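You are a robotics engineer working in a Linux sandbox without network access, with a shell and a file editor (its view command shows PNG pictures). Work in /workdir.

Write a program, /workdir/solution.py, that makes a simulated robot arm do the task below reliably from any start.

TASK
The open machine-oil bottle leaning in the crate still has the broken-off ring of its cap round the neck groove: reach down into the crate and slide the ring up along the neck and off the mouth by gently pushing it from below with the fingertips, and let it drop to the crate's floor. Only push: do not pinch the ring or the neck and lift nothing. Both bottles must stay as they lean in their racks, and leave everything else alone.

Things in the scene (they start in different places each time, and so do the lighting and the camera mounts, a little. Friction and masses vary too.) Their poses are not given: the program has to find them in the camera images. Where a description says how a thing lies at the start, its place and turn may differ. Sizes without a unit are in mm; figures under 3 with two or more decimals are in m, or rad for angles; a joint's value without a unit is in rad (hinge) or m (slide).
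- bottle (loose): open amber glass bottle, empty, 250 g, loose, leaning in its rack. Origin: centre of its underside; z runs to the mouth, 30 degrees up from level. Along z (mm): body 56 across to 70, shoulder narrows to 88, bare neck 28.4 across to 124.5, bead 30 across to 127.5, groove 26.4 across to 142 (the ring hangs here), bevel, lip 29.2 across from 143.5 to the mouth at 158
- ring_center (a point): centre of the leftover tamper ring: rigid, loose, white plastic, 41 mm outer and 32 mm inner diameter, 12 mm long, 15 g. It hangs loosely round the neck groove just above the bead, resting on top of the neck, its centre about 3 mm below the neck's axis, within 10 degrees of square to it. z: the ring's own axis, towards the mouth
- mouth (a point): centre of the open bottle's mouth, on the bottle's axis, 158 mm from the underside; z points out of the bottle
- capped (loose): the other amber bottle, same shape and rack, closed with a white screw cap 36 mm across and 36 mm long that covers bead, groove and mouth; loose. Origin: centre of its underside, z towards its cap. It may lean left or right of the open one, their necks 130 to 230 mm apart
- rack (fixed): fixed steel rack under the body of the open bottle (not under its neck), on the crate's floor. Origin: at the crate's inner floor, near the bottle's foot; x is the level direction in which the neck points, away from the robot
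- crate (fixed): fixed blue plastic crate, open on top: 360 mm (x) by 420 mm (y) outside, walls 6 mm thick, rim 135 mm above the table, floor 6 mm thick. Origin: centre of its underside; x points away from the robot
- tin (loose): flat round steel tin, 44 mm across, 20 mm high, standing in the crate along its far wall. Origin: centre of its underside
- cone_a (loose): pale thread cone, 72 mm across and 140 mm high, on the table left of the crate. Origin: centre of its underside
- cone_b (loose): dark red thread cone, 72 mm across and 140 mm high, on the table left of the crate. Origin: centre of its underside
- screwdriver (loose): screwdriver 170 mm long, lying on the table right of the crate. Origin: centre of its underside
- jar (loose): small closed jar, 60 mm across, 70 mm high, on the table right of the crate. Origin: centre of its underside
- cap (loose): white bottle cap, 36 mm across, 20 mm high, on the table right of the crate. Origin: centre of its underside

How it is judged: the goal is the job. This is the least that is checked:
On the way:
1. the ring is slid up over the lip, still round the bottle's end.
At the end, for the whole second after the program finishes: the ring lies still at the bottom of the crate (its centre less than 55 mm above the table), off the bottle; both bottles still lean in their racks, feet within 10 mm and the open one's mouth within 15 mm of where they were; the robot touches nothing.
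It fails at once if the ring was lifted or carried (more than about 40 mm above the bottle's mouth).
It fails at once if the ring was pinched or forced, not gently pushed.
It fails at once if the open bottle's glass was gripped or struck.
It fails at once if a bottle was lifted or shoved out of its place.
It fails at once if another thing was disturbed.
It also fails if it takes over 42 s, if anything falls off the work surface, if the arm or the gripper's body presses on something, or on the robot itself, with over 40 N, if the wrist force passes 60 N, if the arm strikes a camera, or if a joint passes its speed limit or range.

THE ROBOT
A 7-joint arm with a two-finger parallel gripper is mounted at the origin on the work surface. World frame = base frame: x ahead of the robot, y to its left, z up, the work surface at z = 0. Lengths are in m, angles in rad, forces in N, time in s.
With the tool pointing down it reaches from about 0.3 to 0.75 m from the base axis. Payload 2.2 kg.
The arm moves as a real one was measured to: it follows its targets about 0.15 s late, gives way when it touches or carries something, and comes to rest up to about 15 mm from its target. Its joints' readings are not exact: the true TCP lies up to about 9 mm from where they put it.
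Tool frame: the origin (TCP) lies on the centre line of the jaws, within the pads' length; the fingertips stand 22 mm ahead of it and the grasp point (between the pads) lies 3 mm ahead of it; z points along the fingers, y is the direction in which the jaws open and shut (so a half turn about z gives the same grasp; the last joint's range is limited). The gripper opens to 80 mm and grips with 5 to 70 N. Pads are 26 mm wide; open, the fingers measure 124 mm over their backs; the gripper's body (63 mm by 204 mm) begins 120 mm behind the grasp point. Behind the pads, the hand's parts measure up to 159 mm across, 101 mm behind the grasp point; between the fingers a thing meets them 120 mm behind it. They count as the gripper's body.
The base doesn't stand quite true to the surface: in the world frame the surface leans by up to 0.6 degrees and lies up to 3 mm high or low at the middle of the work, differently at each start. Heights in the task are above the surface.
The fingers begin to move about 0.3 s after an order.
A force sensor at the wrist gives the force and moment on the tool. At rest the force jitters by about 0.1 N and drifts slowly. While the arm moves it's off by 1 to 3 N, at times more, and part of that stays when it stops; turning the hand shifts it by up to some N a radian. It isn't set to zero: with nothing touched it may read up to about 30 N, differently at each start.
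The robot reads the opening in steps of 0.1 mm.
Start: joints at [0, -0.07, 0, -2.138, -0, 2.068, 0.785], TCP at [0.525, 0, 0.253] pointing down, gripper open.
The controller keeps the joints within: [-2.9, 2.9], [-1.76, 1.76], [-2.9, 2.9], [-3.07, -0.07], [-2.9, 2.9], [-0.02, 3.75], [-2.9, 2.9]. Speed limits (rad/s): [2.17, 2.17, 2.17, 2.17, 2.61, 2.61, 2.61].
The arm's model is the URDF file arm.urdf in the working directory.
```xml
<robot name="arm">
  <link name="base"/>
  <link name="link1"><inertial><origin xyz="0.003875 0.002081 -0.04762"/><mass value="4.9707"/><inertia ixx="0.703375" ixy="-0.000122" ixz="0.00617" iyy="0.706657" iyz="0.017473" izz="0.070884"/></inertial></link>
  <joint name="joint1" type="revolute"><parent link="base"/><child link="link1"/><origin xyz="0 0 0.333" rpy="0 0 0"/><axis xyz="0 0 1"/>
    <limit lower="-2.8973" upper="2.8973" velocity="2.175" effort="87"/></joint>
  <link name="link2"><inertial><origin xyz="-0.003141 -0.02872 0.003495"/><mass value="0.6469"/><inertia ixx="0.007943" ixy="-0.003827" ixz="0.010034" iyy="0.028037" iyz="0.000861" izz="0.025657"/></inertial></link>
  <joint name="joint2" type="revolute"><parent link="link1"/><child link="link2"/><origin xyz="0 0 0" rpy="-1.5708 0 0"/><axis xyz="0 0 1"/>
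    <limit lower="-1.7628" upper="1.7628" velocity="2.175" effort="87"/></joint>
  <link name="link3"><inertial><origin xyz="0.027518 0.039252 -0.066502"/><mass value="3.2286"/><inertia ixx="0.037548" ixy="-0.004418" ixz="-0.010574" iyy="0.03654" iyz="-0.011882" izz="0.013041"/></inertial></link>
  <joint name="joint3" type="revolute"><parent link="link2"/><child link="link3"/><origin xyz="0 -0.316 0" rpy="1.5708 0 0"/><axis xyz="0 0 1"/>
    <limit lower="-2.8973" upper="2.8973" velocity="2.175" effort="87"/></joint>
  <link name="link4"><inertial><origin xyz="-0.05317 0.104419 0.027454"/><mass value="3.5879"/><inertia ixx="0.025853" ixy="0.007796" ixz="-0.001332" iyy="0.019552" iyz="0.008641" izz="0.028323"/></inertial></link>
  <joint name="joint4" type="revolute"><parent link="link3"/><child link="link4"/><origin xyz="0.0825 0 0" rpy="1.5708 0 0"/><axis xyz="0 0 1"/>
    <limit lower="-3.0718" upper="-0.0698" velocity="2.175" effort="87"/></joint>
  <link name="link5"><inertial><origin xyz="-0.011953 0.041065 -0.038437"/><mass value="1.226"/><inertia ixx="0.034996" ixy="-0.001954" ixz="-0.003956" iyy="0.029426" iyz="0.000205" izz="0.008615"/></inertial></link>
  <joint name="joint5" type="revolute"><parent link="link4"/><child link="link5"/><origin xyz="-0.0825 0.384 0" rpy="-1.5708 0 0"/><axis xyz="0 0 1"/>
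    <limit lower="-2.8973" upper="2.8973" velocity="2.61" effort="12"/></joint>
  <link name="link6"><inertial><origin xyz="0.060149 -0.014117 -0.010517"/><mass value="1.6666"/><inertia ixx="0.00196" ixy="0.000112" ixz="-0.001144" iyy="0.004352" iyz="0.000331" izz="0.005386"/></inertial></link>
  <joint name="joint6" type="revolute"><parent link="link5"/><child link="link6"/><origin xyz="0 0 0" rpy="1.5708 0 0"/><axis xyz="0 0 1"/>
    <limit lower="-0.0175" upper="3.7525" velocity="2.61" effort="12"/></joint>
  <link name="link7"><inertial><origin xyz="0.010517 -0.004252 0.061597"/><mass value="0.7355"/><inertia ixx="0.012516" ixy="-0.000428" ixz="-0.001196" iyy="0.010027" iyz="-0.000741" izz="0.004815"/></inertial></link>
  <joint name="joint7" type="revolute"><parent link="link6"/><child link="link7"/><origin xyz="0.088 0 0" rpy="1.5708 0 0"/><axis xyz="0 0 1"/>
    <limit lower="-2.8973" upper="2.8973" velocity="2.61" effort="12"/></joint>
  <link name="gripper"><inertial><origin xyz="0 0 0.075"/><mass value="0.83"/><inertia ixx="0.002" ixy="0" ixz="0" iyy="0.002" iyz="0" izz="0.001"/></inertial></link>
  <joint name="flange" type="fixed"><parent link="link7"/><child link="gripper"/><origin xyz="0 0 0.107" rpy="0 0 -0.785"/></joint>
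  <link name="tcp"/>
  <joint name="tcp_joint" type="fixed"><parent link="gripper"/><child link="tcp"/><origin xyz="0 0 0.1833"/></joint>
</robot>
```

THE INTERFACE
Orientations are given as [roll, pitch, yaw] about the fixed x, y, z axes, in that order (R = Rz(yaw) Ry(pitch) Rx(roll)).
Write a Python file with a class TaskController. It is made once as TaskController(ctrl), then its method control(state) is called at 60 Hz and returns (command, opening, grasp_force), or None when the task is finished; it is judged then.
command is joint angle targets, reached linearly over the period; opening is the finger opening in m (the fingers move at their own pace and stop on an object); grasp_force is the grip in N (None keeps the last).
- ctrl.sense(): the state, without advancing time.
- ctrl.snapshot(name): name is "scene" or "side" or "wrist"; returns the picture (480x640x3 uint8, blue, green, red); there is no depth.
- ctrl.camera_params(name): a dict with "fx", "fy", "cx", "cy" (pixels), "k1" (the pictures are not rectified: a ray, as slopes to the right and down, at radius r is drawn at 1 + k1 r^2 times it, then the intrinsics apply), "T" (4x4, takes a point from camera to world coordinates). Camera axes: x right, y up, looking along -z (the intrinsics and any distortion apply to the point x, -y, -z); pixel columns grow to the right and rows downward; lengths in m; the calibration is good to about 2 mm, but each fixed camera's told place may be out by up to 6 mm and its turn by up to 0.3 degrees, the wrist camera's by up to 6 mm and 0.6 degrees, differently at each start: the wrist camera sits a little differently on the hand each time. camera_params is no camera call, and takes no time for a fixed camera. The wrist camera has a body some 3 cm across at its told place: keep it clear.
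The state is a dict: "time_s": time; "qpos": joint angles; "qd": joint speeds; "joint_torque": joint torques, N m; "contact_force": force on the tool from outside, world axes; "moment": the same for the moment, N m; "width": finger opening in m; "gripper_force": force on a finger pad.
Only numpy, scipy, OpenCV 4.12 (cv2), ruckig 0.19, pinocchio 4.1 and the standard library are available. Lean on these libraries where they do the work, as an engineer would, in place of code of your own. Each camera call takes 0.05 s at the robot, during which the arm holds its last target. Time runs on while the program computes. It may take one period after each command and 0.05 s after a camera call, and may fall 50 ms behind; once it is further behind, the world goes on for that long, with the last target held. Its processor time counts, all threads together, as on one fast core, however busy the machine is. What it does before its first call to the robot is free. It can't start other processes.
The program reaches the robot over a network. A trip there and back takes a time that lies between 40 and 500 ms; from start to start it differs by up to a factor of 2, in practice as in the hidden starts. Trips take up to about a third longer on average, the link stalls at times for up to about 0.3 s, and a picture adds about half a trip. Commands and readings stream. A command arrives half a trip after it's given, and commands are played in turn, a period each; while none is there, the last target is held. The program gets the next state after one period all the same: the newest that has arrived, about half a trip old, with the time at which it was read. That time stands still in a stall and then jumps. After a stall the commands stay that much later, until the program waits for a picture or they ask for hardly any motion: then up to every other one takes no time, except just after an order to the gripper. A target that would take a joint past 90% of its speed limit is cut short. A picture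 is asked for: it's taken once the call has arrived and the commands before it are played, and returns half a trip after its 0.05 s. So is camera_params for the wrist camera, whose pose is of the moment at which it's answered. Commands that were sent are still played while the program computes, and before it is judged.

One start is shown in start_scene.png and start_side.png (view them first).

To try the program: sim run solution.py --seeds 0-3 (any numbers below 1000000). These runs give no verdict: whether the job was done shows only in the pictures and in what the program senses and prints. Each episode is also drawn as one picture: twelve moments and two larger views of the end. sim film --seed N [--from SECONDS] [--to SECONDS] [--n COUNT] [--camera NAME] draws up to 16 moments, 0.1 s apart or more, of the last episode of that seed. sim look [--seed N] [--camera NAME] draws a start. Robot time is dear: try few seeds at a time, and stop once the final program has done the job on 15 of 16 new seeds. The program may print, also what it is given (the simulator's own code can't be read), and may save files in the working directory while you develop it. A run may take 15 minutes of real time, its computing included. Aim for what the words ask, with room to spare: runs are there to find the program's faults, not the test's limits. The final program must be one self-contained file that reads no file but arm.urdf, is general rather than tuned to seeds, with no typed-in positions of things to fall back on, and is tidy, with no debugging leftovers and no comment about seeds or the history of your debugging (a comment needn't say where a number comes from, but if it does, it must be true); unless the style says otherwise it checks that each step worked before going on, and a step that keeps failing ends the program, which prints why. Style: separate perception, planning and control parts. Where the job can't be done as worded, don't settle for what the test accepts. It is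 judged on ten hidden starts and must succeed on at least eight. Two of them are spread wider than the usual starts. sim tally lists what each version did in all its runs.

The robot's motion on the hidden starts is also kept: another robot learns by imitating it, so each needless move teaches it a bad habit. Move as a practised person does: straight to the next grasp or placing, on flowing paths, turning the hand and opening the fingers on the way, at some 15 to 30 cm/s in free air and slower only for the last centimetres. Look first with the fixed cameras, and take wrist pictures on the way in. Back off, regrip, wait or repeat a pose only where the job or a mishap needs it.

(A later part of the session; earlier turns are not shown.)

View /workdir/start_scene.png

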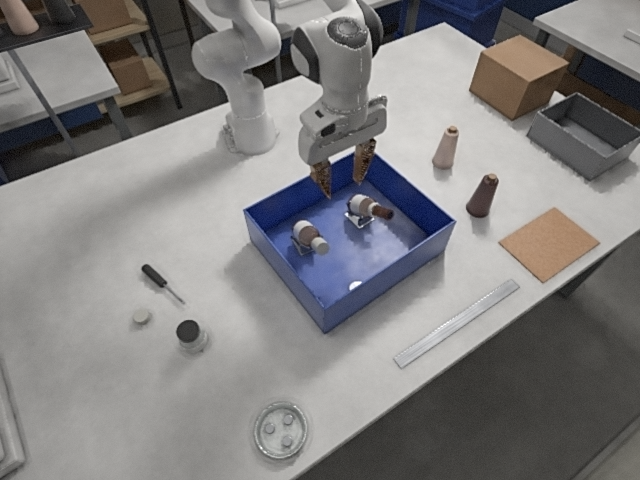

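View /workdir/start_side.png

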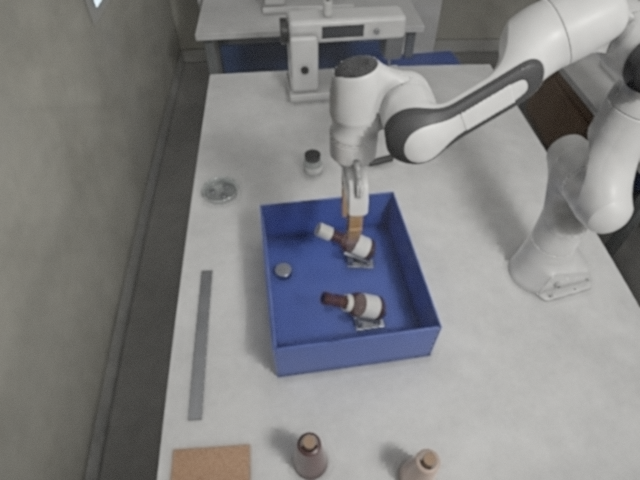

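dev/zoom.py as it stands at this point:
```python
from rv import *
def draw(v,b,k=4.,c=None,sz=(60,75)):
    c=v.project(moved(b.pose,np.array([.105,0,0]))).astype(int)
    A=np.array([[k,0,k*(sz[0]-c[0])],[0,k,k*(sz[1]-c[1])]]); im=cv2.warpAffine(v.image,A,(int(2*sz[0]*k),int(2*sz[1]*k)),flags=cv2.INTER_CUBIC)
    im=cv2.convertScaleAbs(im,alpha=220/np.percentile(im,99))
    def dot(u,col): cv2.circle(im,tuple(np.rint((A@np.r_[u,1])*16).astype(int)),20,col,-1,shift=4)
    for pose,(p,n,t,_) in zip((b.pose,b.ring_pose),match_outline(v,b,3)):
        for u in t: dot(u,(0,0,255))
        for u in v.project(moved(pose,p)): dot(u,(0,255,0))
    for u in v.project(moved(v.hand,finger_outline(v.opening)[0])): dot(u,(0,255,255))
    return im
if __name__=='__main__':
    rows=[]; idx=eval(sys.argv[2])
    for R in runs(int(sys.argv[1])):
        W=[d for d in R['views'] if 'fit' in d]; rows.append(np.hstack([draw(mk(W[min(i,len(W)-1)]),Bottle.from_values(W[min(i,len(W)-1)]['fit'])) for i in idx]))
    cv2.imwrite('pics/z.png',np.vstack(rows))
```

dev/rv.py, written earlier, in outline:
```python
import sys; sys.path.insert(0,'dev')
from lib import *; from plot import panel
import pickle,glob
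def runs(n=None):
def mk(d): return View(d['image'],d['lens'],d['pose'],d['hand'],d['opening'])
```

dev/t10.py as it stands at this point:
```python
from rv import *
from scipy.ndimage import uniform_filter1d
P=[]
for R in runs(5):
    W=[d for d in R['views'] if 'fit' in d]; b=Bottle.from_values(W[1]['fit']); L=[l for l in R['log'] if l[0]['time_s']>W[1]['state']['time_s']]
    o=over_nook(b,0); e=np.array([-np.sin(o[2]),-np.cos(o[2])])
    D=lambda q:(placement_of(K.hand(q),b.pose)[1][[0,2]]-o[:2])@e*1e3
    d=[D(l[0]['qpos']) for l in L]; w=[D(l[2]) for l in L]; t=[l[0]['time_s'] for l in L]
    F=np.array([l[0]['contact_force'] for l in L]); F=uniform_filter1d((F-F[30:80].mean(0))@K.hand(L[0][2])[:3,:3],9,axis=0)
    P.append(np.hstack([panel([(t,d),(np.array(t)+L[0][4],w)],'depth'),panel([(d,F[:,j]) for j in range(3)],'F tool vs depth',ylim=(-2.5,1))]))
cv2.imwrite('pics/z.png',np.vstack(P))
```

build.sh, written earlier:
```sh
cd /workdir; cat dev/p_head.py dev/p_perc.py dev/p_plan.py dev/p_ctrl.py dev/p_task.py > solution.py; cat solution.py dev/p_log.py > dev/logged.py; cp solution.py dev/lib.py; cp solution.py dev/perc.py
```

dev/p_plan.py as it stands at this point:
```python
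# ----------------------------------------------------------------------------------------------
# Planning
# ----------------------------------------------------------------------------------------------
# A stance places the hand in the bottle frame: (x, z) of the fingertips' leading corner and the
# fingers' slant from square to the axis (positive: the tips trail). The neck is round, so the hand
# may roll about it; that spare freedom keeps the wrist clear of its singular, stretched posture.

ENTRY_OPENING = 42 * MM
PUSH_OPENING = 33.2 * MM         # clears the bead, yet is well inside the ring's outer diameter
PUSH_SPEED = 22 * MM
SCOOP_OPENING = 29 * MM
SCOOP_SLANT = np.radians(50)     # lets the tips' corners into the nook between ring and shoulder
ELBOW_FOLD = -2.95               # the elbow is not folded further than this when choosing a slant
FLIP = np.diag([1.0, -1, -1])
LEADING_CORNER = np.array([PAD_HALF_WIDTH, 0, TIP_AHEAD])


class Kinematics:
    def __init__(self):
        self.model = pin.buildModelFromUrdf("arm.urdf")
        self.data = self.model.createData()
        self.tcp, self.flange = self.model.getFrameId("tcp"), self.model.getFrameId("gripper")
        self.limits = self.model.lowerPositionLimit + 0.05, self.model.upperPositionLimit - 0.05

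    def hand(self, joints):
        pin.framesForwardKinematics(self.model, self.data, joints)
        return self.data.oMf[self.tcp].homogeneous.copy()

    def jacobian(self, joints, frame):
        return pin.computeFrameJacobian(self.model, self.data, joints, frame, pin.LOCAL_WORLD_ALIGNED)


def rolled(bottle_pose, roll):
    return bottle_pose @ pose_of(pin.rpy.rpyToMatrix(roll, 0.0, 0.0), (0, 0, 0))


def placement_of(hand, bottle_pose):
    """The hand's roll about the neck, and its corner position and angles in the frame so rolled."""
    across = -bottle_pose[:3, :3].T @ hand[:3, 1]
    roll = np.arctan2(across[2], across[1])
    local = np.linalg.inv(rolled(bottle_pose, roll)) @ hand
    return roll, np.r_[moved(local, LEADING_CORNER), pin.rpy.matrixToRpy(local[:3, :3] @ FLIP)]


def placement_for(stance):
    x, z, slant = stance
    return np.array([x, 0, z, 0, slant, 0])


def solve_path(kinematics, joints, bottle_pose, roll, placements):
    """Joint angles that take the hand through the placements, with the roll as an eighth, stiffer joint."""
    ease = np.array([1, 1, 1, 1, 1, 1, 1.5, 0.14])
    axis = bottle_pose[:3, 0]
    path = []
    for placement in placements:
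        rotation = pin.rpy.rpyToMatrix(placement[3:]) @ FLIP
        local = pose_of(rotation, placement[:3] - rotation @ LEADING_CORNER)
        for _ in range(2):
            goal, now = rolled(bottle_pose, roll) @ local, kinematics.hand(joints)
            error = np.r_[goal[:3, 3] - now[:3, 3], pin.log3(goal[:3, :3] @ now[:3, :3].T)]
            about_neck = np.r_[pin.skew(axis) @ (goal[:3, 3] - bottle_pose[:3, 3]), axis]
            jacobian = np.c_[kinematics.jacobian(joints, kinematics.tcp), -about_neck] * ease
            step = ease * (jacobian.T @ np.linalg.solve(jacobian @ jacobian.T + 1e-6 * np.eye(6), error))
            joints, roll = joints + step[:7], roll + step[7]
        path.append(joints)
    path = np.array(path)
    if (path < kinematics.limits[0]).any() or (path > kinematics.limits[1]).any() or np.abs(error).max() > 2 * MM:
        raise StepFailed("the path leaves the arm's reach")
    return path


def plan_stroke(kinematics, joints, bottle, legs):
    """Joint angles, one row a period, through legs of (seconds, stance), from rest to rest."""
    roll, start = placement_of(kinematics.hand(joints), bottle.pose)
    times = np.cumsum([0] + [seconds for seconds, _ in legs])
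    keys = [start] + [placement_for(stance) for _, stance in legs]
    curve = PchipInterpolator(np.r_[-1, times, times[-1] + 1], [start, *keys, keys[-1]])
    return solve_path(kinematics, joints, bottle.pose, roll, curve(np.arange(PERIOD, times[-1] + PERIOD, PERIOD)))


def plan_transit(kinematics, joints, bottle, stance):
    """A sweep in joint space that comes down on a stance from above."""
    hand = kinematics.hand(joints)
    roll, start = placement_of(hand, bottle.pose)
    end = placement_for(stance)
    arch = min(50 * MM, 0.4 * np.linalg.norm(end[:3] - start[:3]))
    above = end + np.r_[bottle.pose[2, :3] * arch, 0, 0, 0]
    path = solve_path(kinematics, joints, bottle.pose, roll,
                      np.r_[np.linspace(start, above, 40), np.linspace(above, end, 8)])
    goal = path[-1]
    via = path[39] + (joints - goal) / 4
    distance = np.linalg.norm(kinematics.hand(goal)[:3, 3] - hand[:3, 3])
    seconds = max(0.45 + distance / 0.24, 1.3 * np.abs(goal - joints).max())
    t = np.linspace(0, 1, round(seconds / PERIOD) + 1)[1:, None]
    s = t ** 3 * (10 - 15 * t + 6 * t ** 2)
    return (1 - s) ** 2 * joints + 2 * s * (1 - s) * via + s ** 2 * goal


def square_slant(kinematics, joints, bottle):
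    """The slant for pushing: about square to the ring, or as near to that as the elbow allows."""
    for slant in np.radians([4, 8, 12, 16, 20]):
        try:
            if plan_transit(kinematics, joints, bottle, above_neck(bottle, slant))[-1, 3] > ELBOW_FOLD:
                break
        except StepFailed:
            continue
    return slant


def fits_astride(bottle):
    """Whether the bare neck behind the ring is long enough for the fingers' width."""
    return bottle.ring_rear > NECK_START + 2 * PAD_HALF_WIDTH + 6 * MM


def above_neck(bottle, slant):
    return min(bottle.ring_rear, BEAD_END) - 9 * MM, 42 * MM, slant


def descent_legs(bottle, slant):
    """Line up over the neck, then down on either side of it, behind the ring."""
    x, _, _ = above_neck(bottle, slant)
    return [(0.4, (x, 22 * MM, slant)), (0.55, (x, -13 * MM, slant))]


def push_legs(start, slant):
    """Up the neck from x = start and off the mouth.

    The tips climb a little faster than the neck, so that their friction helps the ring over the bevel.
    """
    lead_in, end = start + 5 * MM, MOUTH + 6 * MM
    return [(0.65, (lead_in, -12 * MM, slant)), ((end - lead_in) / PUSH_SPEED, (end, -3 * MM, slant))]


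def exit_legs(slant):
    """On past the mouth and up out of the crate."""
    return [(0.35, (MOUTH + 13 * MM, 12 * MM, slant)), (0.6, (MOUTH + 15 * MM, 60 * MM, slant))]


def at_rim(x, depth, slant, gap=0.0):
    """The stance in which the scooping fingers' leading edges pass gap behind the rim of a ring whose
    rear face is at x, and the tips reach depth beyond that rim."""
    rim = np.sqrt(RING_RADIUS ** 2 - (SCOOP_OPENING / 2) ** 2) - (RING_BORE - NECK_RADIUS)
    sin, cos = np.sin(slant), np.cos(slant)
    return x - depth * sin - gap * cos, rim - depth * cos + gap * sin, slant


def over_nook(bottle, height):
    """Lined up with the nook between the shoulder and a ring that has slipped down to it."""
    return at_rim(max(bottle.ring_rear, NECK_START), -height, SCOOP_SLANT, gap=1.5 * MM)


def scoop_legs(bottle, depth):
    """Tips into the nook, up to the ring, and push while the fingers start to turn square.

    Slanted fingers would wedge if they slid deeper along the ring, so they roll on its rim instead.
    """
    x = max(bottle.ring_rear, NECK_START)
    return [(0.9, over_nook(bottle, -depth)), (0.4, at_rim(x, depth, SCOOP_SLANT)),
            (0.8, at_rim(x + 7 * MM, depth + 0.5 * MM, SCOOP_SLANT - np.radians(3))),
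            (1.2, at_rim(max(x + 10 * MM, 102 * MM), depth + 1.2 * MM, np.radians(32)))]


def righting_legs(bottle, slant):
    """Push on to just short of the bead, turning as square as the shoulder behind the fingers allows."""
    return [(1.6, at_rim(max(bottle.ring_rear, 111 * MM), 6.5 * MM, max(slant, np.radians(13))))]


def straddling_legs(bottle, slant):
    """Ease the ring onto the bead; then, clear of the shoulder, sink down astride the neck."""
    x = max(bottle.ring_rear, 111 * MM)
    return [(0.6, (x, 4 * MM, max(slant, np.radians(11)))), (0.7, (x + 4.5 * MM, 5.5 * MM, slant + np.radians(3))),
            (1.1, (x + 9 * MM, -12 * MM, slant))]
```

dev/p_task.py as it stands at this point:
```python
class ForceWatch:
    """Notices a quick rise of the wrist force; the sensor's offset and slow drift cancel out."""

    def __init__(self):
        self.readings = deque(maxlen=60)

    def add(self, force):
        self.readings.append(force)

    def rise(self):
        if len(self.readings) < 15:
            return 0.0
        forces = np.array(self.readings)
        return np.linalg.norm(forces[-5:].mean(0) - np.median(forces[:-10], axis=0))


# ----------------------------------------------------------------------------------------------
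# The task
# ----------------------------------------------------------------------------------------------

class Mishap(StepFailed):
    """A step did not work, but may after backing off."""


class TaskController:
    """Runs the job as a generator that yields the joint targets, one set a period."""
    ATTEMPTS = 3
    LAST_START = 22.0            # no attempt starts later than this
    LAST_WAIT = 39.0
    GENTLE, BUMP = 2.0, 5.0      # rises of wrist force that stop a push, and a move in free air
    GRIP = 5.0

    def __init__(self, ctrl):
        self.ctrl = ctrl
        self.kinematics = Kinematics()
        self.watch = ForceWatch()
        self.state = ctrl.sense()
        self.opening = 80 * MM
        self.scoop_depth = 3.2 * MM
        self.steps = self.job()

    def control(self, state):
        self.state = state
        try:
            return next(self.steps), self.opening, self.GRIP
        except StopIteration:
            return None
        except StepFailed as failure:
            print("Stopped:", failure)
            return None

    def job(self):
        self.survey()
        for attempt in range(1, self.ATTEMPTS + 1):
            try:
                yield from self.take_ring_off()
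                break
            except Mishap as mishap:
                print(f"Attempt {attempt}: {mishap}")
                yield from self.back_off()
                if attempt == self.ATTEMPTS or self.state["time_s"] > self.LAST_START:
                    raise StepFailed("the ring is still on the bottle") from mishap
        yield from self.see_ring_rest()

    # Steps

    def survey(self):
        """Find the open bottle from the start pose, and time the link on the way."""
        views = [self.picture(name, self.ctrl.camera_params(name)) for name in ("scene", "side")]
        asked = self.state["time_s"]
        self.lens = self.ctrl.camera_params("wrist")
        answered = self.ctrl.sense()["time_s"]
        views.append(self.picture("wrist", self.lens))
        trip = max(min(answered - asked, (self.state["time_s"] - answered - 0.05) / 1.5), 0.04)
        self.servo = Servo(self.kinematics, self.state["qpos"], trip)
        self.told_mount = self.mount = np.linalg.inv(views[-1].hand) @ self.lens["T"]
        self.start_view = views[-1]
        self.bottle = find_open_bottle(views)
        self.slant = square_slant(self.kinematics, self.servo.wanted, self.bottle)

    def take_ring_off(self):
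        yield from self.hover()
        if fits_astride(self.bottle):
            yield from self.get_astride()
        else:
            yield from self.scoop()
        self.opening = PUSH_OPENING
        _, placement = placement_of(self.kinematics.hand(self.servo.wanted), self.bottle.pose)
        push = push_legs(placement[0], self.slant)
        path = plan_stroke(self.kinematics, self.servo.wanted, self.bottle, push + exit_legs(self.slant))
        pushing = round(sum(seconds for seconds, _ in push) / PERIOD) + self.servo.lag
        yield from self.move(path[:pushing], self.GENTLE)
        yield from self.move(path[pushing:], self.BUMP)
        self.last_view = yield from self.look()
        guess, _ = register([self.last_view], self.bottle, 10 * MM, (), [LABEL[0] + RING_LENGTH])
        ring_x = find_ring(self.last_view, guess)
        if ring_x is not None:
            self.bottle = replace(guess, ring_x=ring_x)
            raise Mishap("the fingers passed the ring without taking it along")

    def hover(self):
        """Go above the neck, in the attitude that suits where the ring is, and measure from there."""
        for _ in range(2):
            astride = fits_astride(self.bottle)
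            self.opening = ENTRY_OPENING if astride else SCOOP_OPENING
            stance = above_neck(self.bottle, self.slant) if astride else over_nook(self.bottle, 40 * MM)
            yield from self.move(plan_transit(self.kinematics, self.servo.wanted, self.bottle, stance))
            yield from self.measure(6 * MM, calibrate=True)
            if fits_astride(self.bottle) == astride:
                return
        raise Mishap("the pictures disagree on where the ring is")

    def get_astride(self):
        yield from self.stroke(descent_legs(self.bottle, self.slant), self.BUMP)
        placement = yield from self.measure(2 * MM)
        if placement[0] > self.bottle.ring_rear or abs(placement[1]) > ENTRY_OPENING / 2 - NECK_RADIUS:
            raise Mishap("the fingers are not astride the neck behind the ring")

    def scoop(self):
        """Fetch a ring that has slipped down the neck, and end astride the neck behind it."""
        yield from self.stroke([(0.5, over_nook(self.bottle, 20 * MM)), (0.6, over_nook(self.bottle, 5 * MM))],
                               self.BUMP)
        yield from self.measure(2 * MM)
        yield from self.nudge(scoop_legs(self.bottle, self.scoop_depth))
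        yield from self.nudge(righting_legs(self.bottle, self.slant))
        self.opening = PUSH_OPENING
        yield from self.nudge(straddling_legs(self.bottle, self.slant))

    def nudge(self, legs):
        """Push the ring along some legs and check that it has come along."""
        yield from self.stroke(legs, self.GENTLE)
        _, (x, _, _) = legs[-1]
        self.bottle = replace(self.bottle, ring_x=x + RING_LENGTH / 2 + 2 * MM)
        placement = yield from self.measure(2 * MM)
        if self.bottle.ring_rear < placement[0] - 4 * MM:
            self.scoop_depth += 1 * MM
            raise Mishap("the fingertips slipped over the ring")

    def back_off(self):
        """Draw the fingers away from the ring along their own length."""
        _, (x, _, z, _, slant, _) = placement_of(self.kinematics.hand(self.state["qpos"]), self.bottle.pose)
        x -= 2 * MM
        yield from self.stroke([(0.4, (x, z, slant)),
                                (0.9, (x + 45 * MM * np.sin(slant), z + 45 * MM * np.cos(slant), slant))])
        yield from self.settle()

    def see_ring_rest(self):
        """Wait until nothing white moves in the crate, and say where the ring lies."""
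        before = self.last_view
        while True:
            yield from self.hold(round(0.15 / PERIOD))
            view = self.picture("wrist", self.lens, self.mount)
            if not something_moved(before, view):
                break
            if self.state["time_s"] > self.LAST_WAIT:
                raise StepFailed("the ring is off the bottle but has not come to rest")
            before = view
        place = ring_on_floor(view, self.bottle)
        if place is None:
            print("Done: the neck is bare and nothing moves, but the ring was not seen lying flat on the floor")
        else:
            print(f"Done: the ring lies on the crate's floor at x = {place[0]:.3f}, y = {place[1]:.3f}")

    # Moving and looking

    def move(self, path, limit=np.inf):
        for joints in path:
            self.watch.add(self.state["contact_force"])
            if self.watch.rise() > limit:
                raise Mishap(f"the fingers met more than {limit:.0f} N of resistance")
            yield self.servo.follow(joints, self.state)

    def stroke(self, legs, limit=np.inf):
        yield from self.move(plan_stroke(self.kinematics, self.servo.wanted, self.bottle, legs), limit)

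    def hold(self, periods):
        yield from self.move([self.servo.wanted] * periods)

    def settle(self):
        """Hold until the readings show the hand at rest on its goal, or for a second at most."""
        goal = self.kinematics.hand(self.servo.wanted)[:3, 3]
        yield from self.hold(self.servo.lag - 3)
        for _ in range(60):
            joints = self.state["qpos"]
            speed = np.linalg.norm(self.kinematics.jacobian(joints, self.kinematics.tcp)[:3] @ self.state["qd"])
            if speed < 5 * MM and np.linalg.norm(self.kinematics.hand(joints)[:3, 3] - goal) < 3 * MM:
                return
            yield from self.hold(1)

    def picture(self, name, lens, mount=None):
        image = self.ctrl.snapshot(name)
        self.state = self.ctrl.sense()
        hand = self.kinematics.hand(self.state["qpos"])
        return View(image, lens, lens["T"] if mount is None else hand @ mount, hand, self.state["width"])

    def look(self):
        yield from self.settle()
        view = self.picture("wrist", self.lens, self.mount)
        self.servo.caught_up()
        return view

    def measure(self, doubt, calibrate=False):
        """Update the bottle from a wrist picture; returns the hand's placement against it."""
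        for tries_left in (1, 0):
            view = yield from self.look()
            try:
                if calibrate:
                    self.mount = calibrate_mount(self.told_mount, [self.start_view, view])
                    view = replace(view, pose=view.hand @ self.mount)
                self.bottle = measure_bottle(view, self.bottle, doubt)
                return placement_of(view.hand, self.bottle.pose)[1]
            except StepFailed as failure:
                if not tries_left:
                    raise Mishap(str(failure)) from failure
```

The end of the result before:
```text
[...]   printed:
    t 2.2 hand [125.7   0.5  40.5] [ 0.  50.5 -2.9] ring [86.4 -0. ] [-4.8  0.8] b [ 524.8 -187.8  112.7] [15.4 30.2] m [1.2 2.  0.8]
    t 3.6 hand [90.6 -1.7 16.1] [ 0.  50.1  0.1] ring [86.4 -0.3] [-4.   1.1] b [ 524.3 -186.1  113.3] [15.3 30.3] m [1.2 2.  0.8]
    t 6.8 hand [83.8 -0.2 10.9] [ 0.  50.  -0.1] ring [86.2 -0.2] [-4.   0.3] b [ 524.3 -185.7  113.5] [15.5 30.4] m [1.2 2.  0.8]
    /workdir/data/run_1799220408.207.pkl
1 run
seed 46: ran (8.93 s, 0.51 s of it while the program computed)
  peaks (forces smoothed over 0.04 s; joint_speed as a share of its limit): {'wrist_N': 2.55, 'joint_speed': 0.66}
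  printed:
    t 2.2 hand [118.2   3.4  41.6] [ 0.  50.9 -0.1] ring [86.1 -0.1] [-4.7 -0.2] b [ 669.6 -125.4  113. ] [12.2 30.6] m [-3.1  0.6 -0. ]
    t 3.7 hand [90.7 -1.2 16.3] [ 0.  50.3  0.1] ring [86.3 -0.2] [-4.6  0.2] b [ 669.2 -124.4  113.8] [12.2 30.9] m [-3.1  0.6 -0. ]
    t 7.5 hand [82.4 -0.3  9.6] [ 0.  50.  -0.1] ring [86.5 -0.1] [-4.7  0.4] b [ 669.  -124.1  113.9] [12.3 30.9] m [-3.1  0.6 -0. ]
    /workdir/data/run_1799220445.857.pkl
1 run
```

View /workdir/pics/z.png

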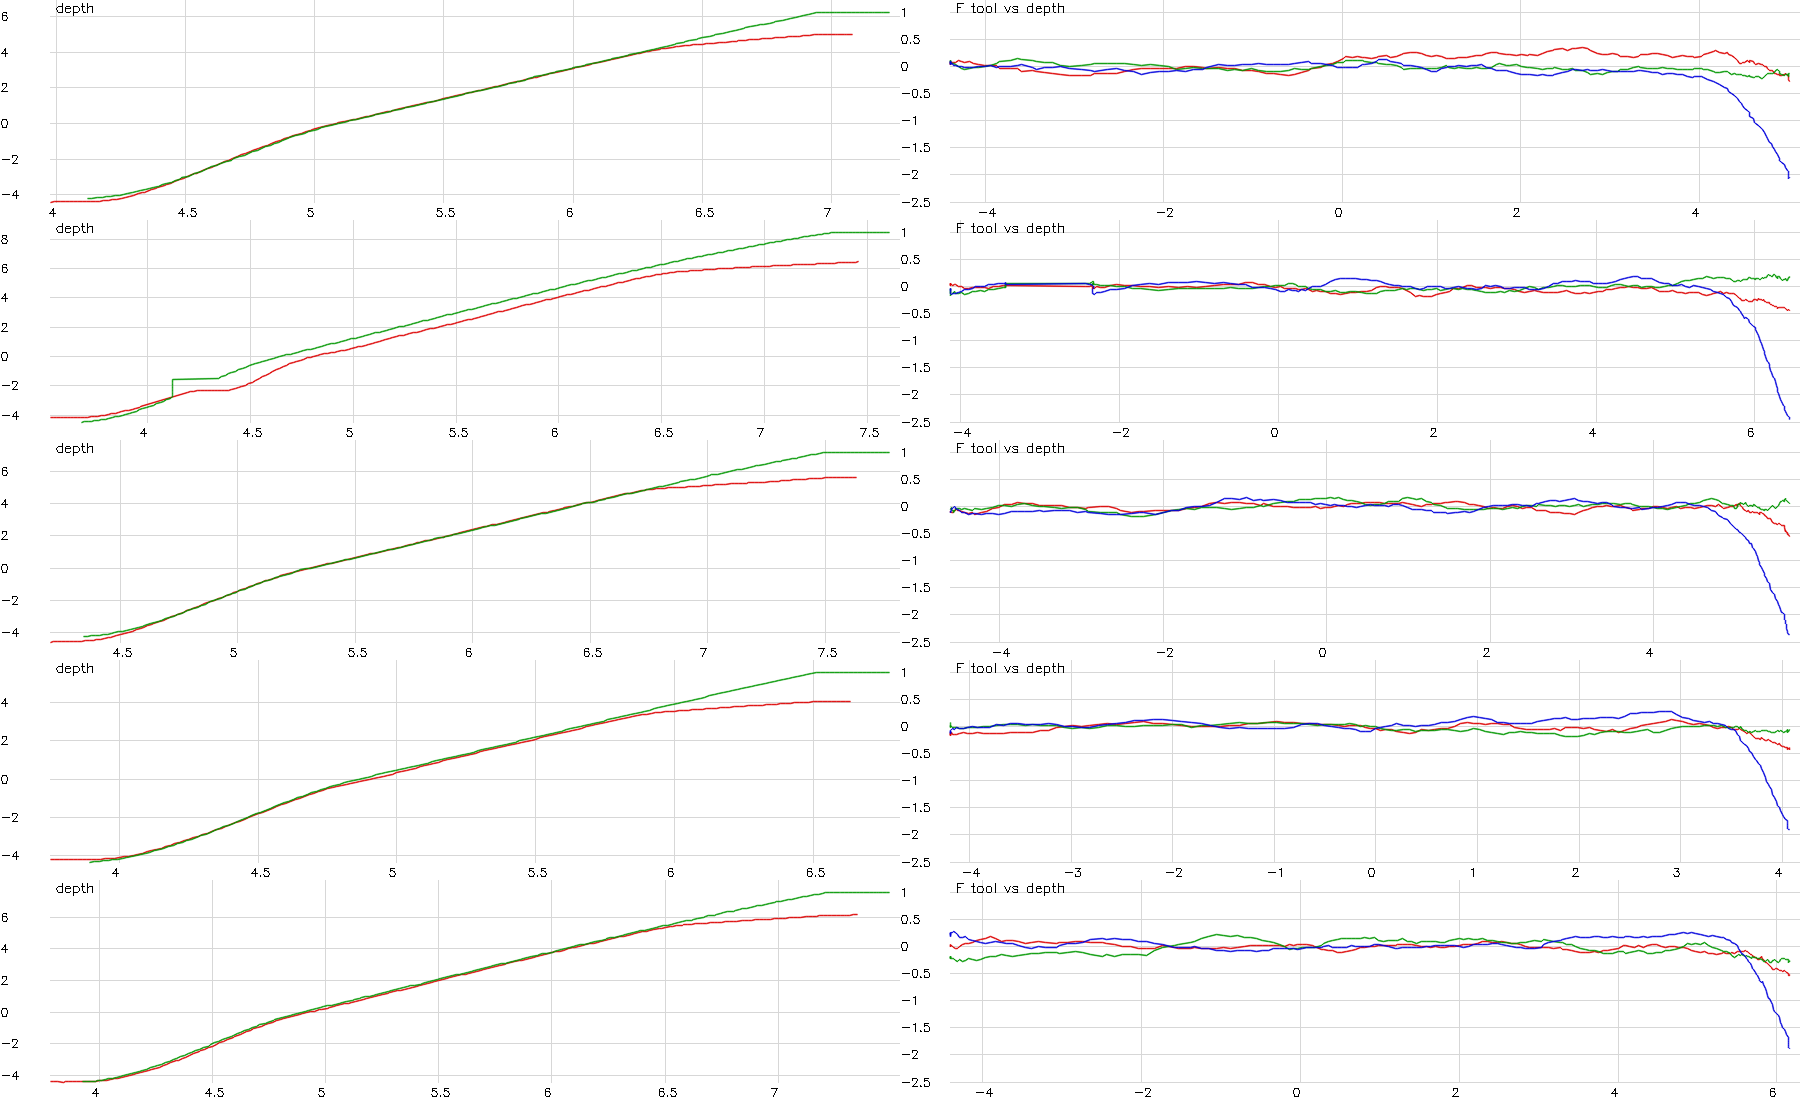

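```bash
cd /workdir; sed -i 's/self.scoop_depth = 3.2/self.scoop_depth = 3.4/' dev/p_task.py; python3 - <<'E'
s=open('dev/p_plan.py').read()
s=s.replace("at_rim(max(bottle.ring_rear, NECK_START), -height","at_rim(rim_x(bottle), -height").replace("    x = max(bottle.ring_rear, NECK_START)\n","    x = rim_x(bottle)\n")
s=s.replace('''def over_nook''','''def rim_x(bottle):
    """Where the upper part of the ring's rear face is; the ring hangs with its top leading."""
    return max(bottle.ring_rear + 1 * MM, NECK_START - 1 * MM)


def over_nook''')
open('dev/p_plan.py','w').write(s)
E
sh dev/build.sh; mv data/run_* data/old; for s in 3 4 42; do sim run dev/logged.py --seeds $s; done; python3 dev/rv.py 3; cp pics/y.png pics/y1.png; python3 dev/zoom.py 3 "(2,3,4)"
```

View /workdir/pics/z.png

View /workdir/pics/y.png

```text
seed 3: ran (17.85 s, 0.72 s of it while the program computed)
  peaks (forces smoothed over 0.04 s; joint_speed as a share of its limit): {'wrist_N': 1.64, 'joint_speed': 0.52}
  printed:
    t 2.4 hand [126.3   5.1  43.1] [ 0.  50.3 -3.5] ring [86.4  0. ] [-4.3  0.1] b [ 598.3 -233.7  108. ] [-3.9 30.4] m [ 1.4 -0.2  1.7]
    t 4.0 hand [89.7 -1.6 15.9] [ 0.  50.1  0.1] ring [86.9 -0.1] [-5.2  1. ] b [ 598.4 -232.1  109. ] [-4.  30.5] m [ 1.4 -0.2  1.7]
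    t 7.6 hand [99.  -0.6  7.4] [ 0.  31.6 -0.4] ring [100.8  -0.4] [-5.3  1.3] b [ 598.7 -231.3  110.3] [-3.5 30.1] m [ 1.4 -0.2  1.7]
    t 9.5 hand [109.4  -0.8   4. ] [ 0.  12.8 -0.1] ring [110.7   0.6] [-3.5 -1.3] b [ 597.9 -230.4  112.3] [-3.4 29.9] m [ 1.4 -0.2  1.7]
    t 12.2 hand [120.4   1.2 -13.8] [ 0.   4.5 -0. ] ring [120.8  -0.4] [-0.3  1.2] b [ 596.5 -230.7  113.5] [-3.3 30.3] m [ 1.4 -0.2  1.7]
    Done: the ring lies on the crate's floor at x = 0.661, y = -0.198
    /workdir/data/run_1799220524.476.pkl
seed 3 drawn, picture: /workdir/pics/film_32_3.png
1 run
seed 4: ran (17.23 s, 0.66 s of it while the program computed)
  peaks (forces smoothed over 0.04 s; joint_speed as a share of its limit): {'wrist_N': 1.73, 'joint_speed': 0.4}
  printed:
    t 1.8 hand [109.5   1.1  42.8] [ 0.  50.6  0. ] ring [86.3 -0.1] [-4.6 -0.8] b [572.8   8.1 113.8] [-20.3  30.4] m [ 1.1 -0.3 -5.3]
    t 3.4 hand [90.4 -0.7 16.3] [ 0.  50.1 -0. ] ring [86.3 -0. ] [-4.4 -1. ] b [572.3   9.  114.2] [-20.3  30.5] m [ 1.1 -0.3 -5.3]
    t 7.2 hand [99.6 -1.4  7.1] [ 0.  31.3 -0.3] ring [101.4  -0.4] [-4.8  0.4] b [572.2  10.7 115.7] [-19.9  29.9] m [ 1.1 -0.3 -5.3]
    t 9.2 hand [109.   -2.6   3.4] [ 0.  12.9 -0.1] ring [111.1  -0.7] [-3.3 -0.5] b [571.6  13.4 119. ] [-19.7  29.9] m [ 1.1 -0.3 -5.3]
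    t 11.9 hand [121.3  -1.5 -13.4] [ 0.   4.1 -0.1] ring [122.3   0.4] [-6.3  1. ] b [570.5  15.1 119.7] [-19.7  30.1] m [ 1.1 -0.3 -5.3]
    Done: the ring lies on the crate's floor at x = 0.661, y = -0.016
    /workdir/data/run_1799220574.679.pkl
seed 4 drawn, picture: /workdir/pics/film_33_4.png
1 run
seed 42: ran (17.26 s, 0.58 s of it while the program computed)
  peaks (forces smoothed over 0.04 s; joint_speed as a share of its limit): {'wrist_N': 2.16, 'joint_speed': 0.23}
  printed:
    t 2.1 hand [126.7   0.4  40.5] [ 0.  50.4 -3. ] ring [86.4  0. ] [-4.4  0.7] b [ 524.8 -187.9  112.6] [15.4 30.2] m [1.2 2.  0.8]
    t 3.6 hand [90.  -1.7 16.1] [ 0.  50.1  0. ] ring [86.4 -0.2] [-4.1  0.8] b [ 524.3 -186.   113.3] [15.4 30.3] m [1.2 2.  0.8]
    t 7.3 hand [98.5 -0.5  7.8] [ 0.  31.8 -0.2] ring [99.1 -0.7] [-4.6 -0.2] b [ 524.4 -185.   114.5] [15.5 30. ] m [1.2 2.  0.8]
    t 9.3 hand [109.6  -0.7   4.2] [ 0.  12.9  0.1] ring [110.3  -0.4] [-4.2  0.2] b [ 523.5 -184.7  116.4] [15.4 30. ] m [1.2 2.  0.8]
    t 12.0 hand [123.2   1.8 -13. ] [0.  3.9 0.1] ring [121.5  -0.3] [-4.3  2.5] b [ 520.8 -186.8  116.2] [15.3 29.9] m [1.2 2.  0.8]
    Done: the ring lies on the crate's floor at x = 0.574, y = -0.178
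    /workdir/data/run_1799220630.460.pkl
seed 42 drawn, picture: /workdir/pics/film_34_42.png
1 run
```

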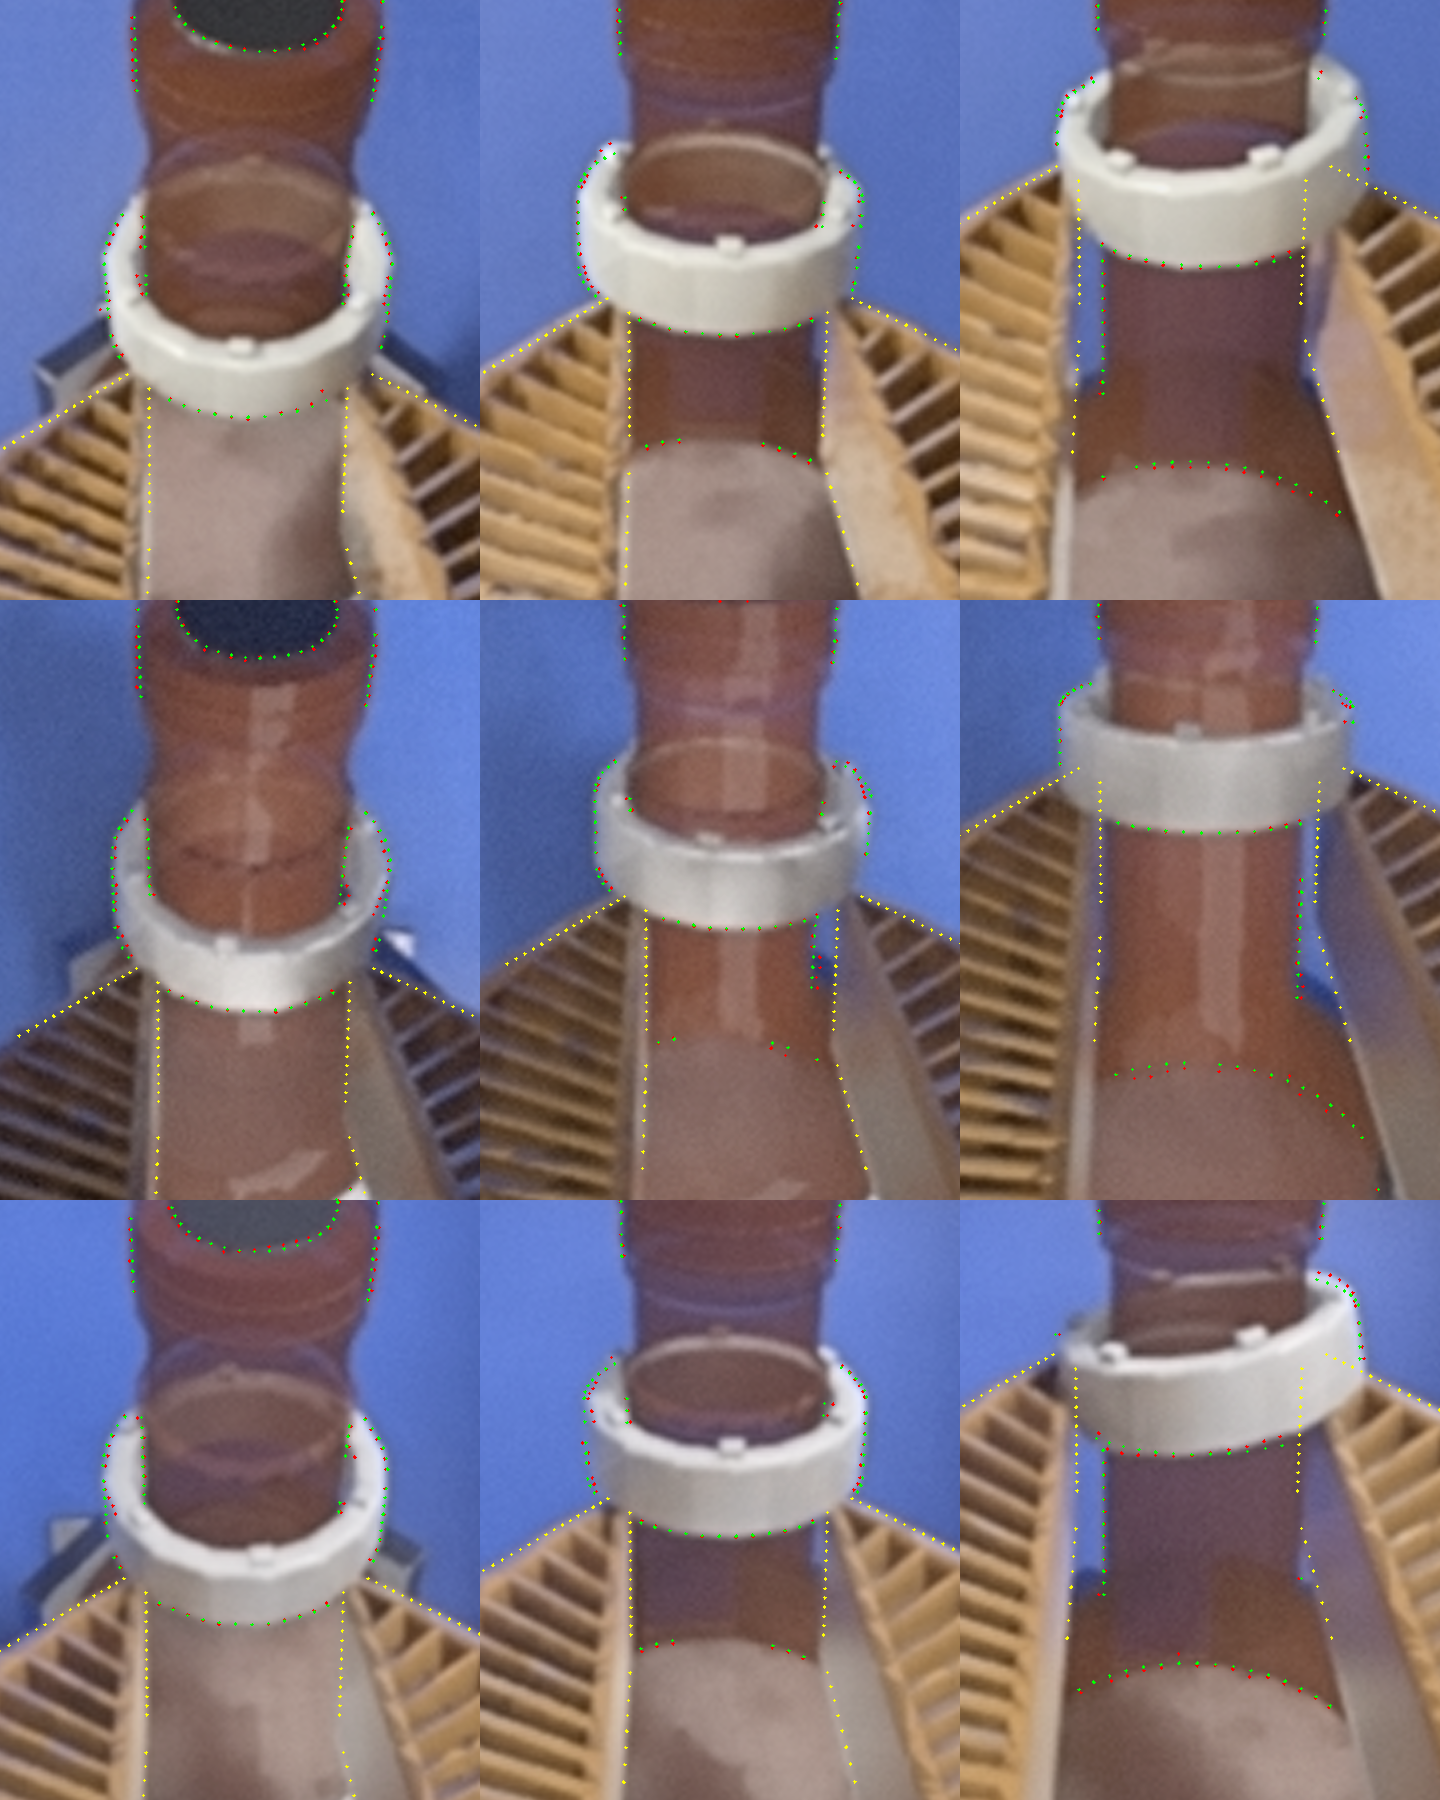

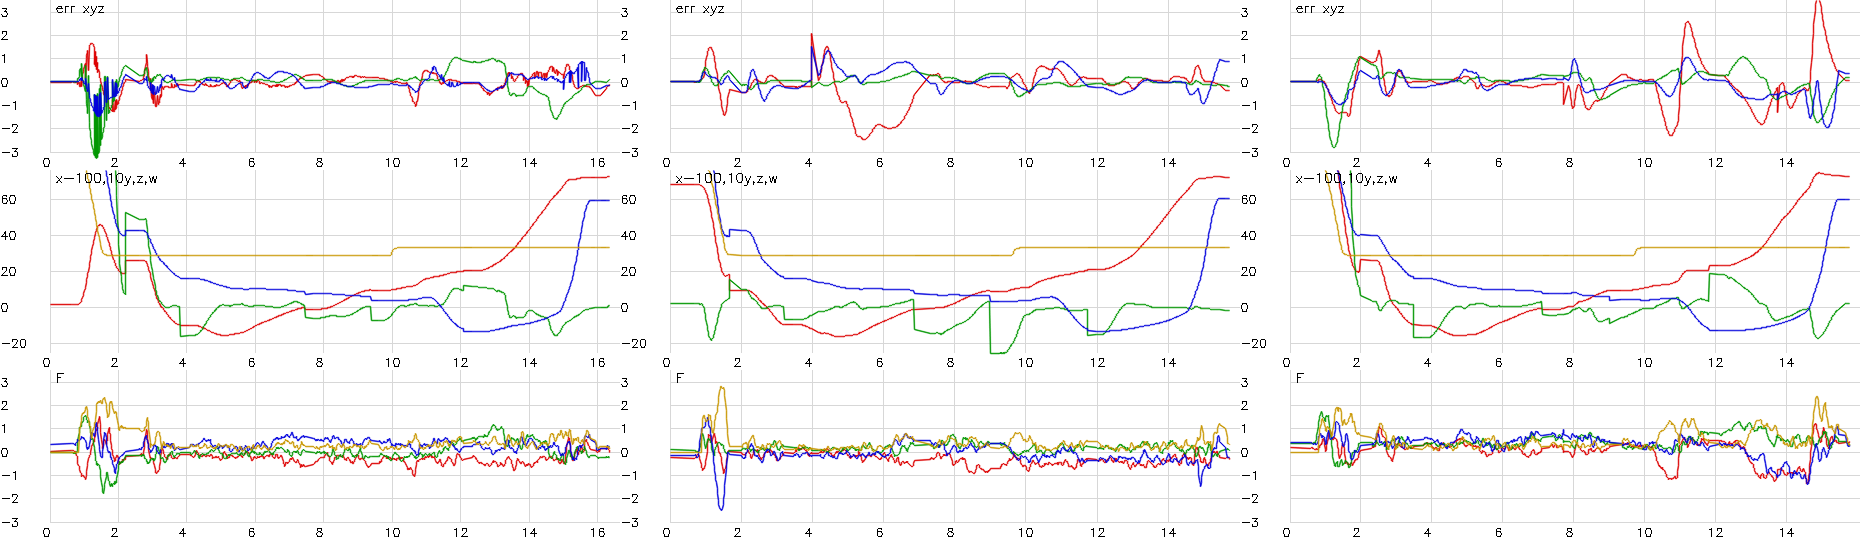

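```bash
cd /workdir; cp dev/logged.py dev/touch.py; cat >> dev/touch.py <<'E'

_B2=TaskController
class TaskController(_B2):
    def job(s):
        s.survey(); s.slant=np.radians(13); yield from s.hover(); s.opening=.029
        yield from s.stroke([(0.9,(.115,.015,s.slant))]); yield from s.measure(2*MM); s.opening=.016
        try: yield from s.stroke([(.6,(.115,.0165,s.slant)),(3.5,(.115,.006,s.slant))],.8)
        except Mishap: pass
        yield from s.hold(5)
E
mv data/run_* data/old/; sim run dev/touch.py --seeds 0-2 | grep -v drawn
cat > dev/t10.py <<'E'
from rv import *
from scipy.ndimage import uniform_filter1d
P=[]
for R in runs(3):
    W=[d for d in R['views'] if 'fit' in d]; b=Bottle.from_values(W[1]['fit']); L=[l for l in R['log'] if l[0]['time_s']>W[1]['state']['time_s']][45:]
    d=[placement_of(K.hand(l[0]['qpos']),b.pose)[1][2]*1e3 for l in L]
    F=np.array([l[0]['contact_force'] for l in L]); F=uniform_filter1d((F-F[0:30].mean(0))@K.hand(L[0][2])[:3,:3],9,axis=0)
    P.append(panel([(d,F[:,j]) for j in range(3)],'F tool vs h; expect %.1f'%np.sqrt(14.2**2-64),ylim=(-2.5,1)))
cv2.imwrite('pics/z.png',np.vstack(P))
E
python3 dev/t10.py
```

View /workdir/pics/z.png

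```text
seed 0: ran (8.71 s, 0.51 s of it while the program computed)
  peaks (forces smoothed over 0.04 s; joint_speed as a share of its limit): {'wrist_N': 1.52, 'joint_speed': 0.29}
  printed:
    t 2.6 hand [113.2   3.8  43. ] [ 0.  11.7 -1.9] ring [126.1   0.3] [-3.9  0.1] b [ 515.2 -230.2  116.5] [-9.7 28.9] m [ 5.  -1.7  0.7]
    t 4.0 hand [115.4  -0.2  14.8] [ 0.  13.3  0.1] ring [125.6   0.2] [-5.8 -0.1] b [ 515.1 -229.9  116.3] [-9.8 29.2] m [ 5.  -1.7  0.7]
    /workdir/data/run_1799220706.759.pkl
seed 1: ran (7.77 s, 0.45 s of it while the program computed)
  peaks (forces smoothed over 0.04 s; joint_speed as a share of its limit): {'wrist_N': 1.6, 'joint_speed': 0.49}
  printed:
    t 1.9 hand [112.1   3.1  40.4] [ 0.  11.6 -2.7] ring [127.2   0.4] [-2.8 -0.6] b [ 547.2 -112.3  114.6] [15.1 28.6] m [4.  3.9 0.9]
    t 3.2 hand [114.9  -0.6  14.8] [ 0.  13.2  0.1] ring [126.8   0.2] [-3.2 -0.9] b [ 547.3 -111.8  114.6] [15.  28.8] m [4.  3.9 0.9]
    /workdir/data/run_1799220705.604.pkl
seed 2: ran (7.38 s, 0.47 s of it while the program computed)
  peaks (forces smoothed over 0.04 s; joint_speed as a share of its limit): {'wrist_N': 1.69, 'joint_speed': 0.33}
  printed:
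    t 2.3 hand [121.1  12.   47.7] [ 0.  11.3 -4.1] ring [126.7   0.3] [-2.7  0.6] b [ 519.8 -216.4  108.4] [-22.9  29.3] m [ 4.7 -0.5  1.9]
    t 3.6 hand [115.9  -0.7  15.3] [-0. 13.  0.] ring [126.3   0.4] [-3.1  0.6] b [ 519.6 -215.5  108. ] [-23.   29.3] m [ 4.7 -0.5  1.9]
    /workdir/data/run_1799220704.810.pkl
3 run
```

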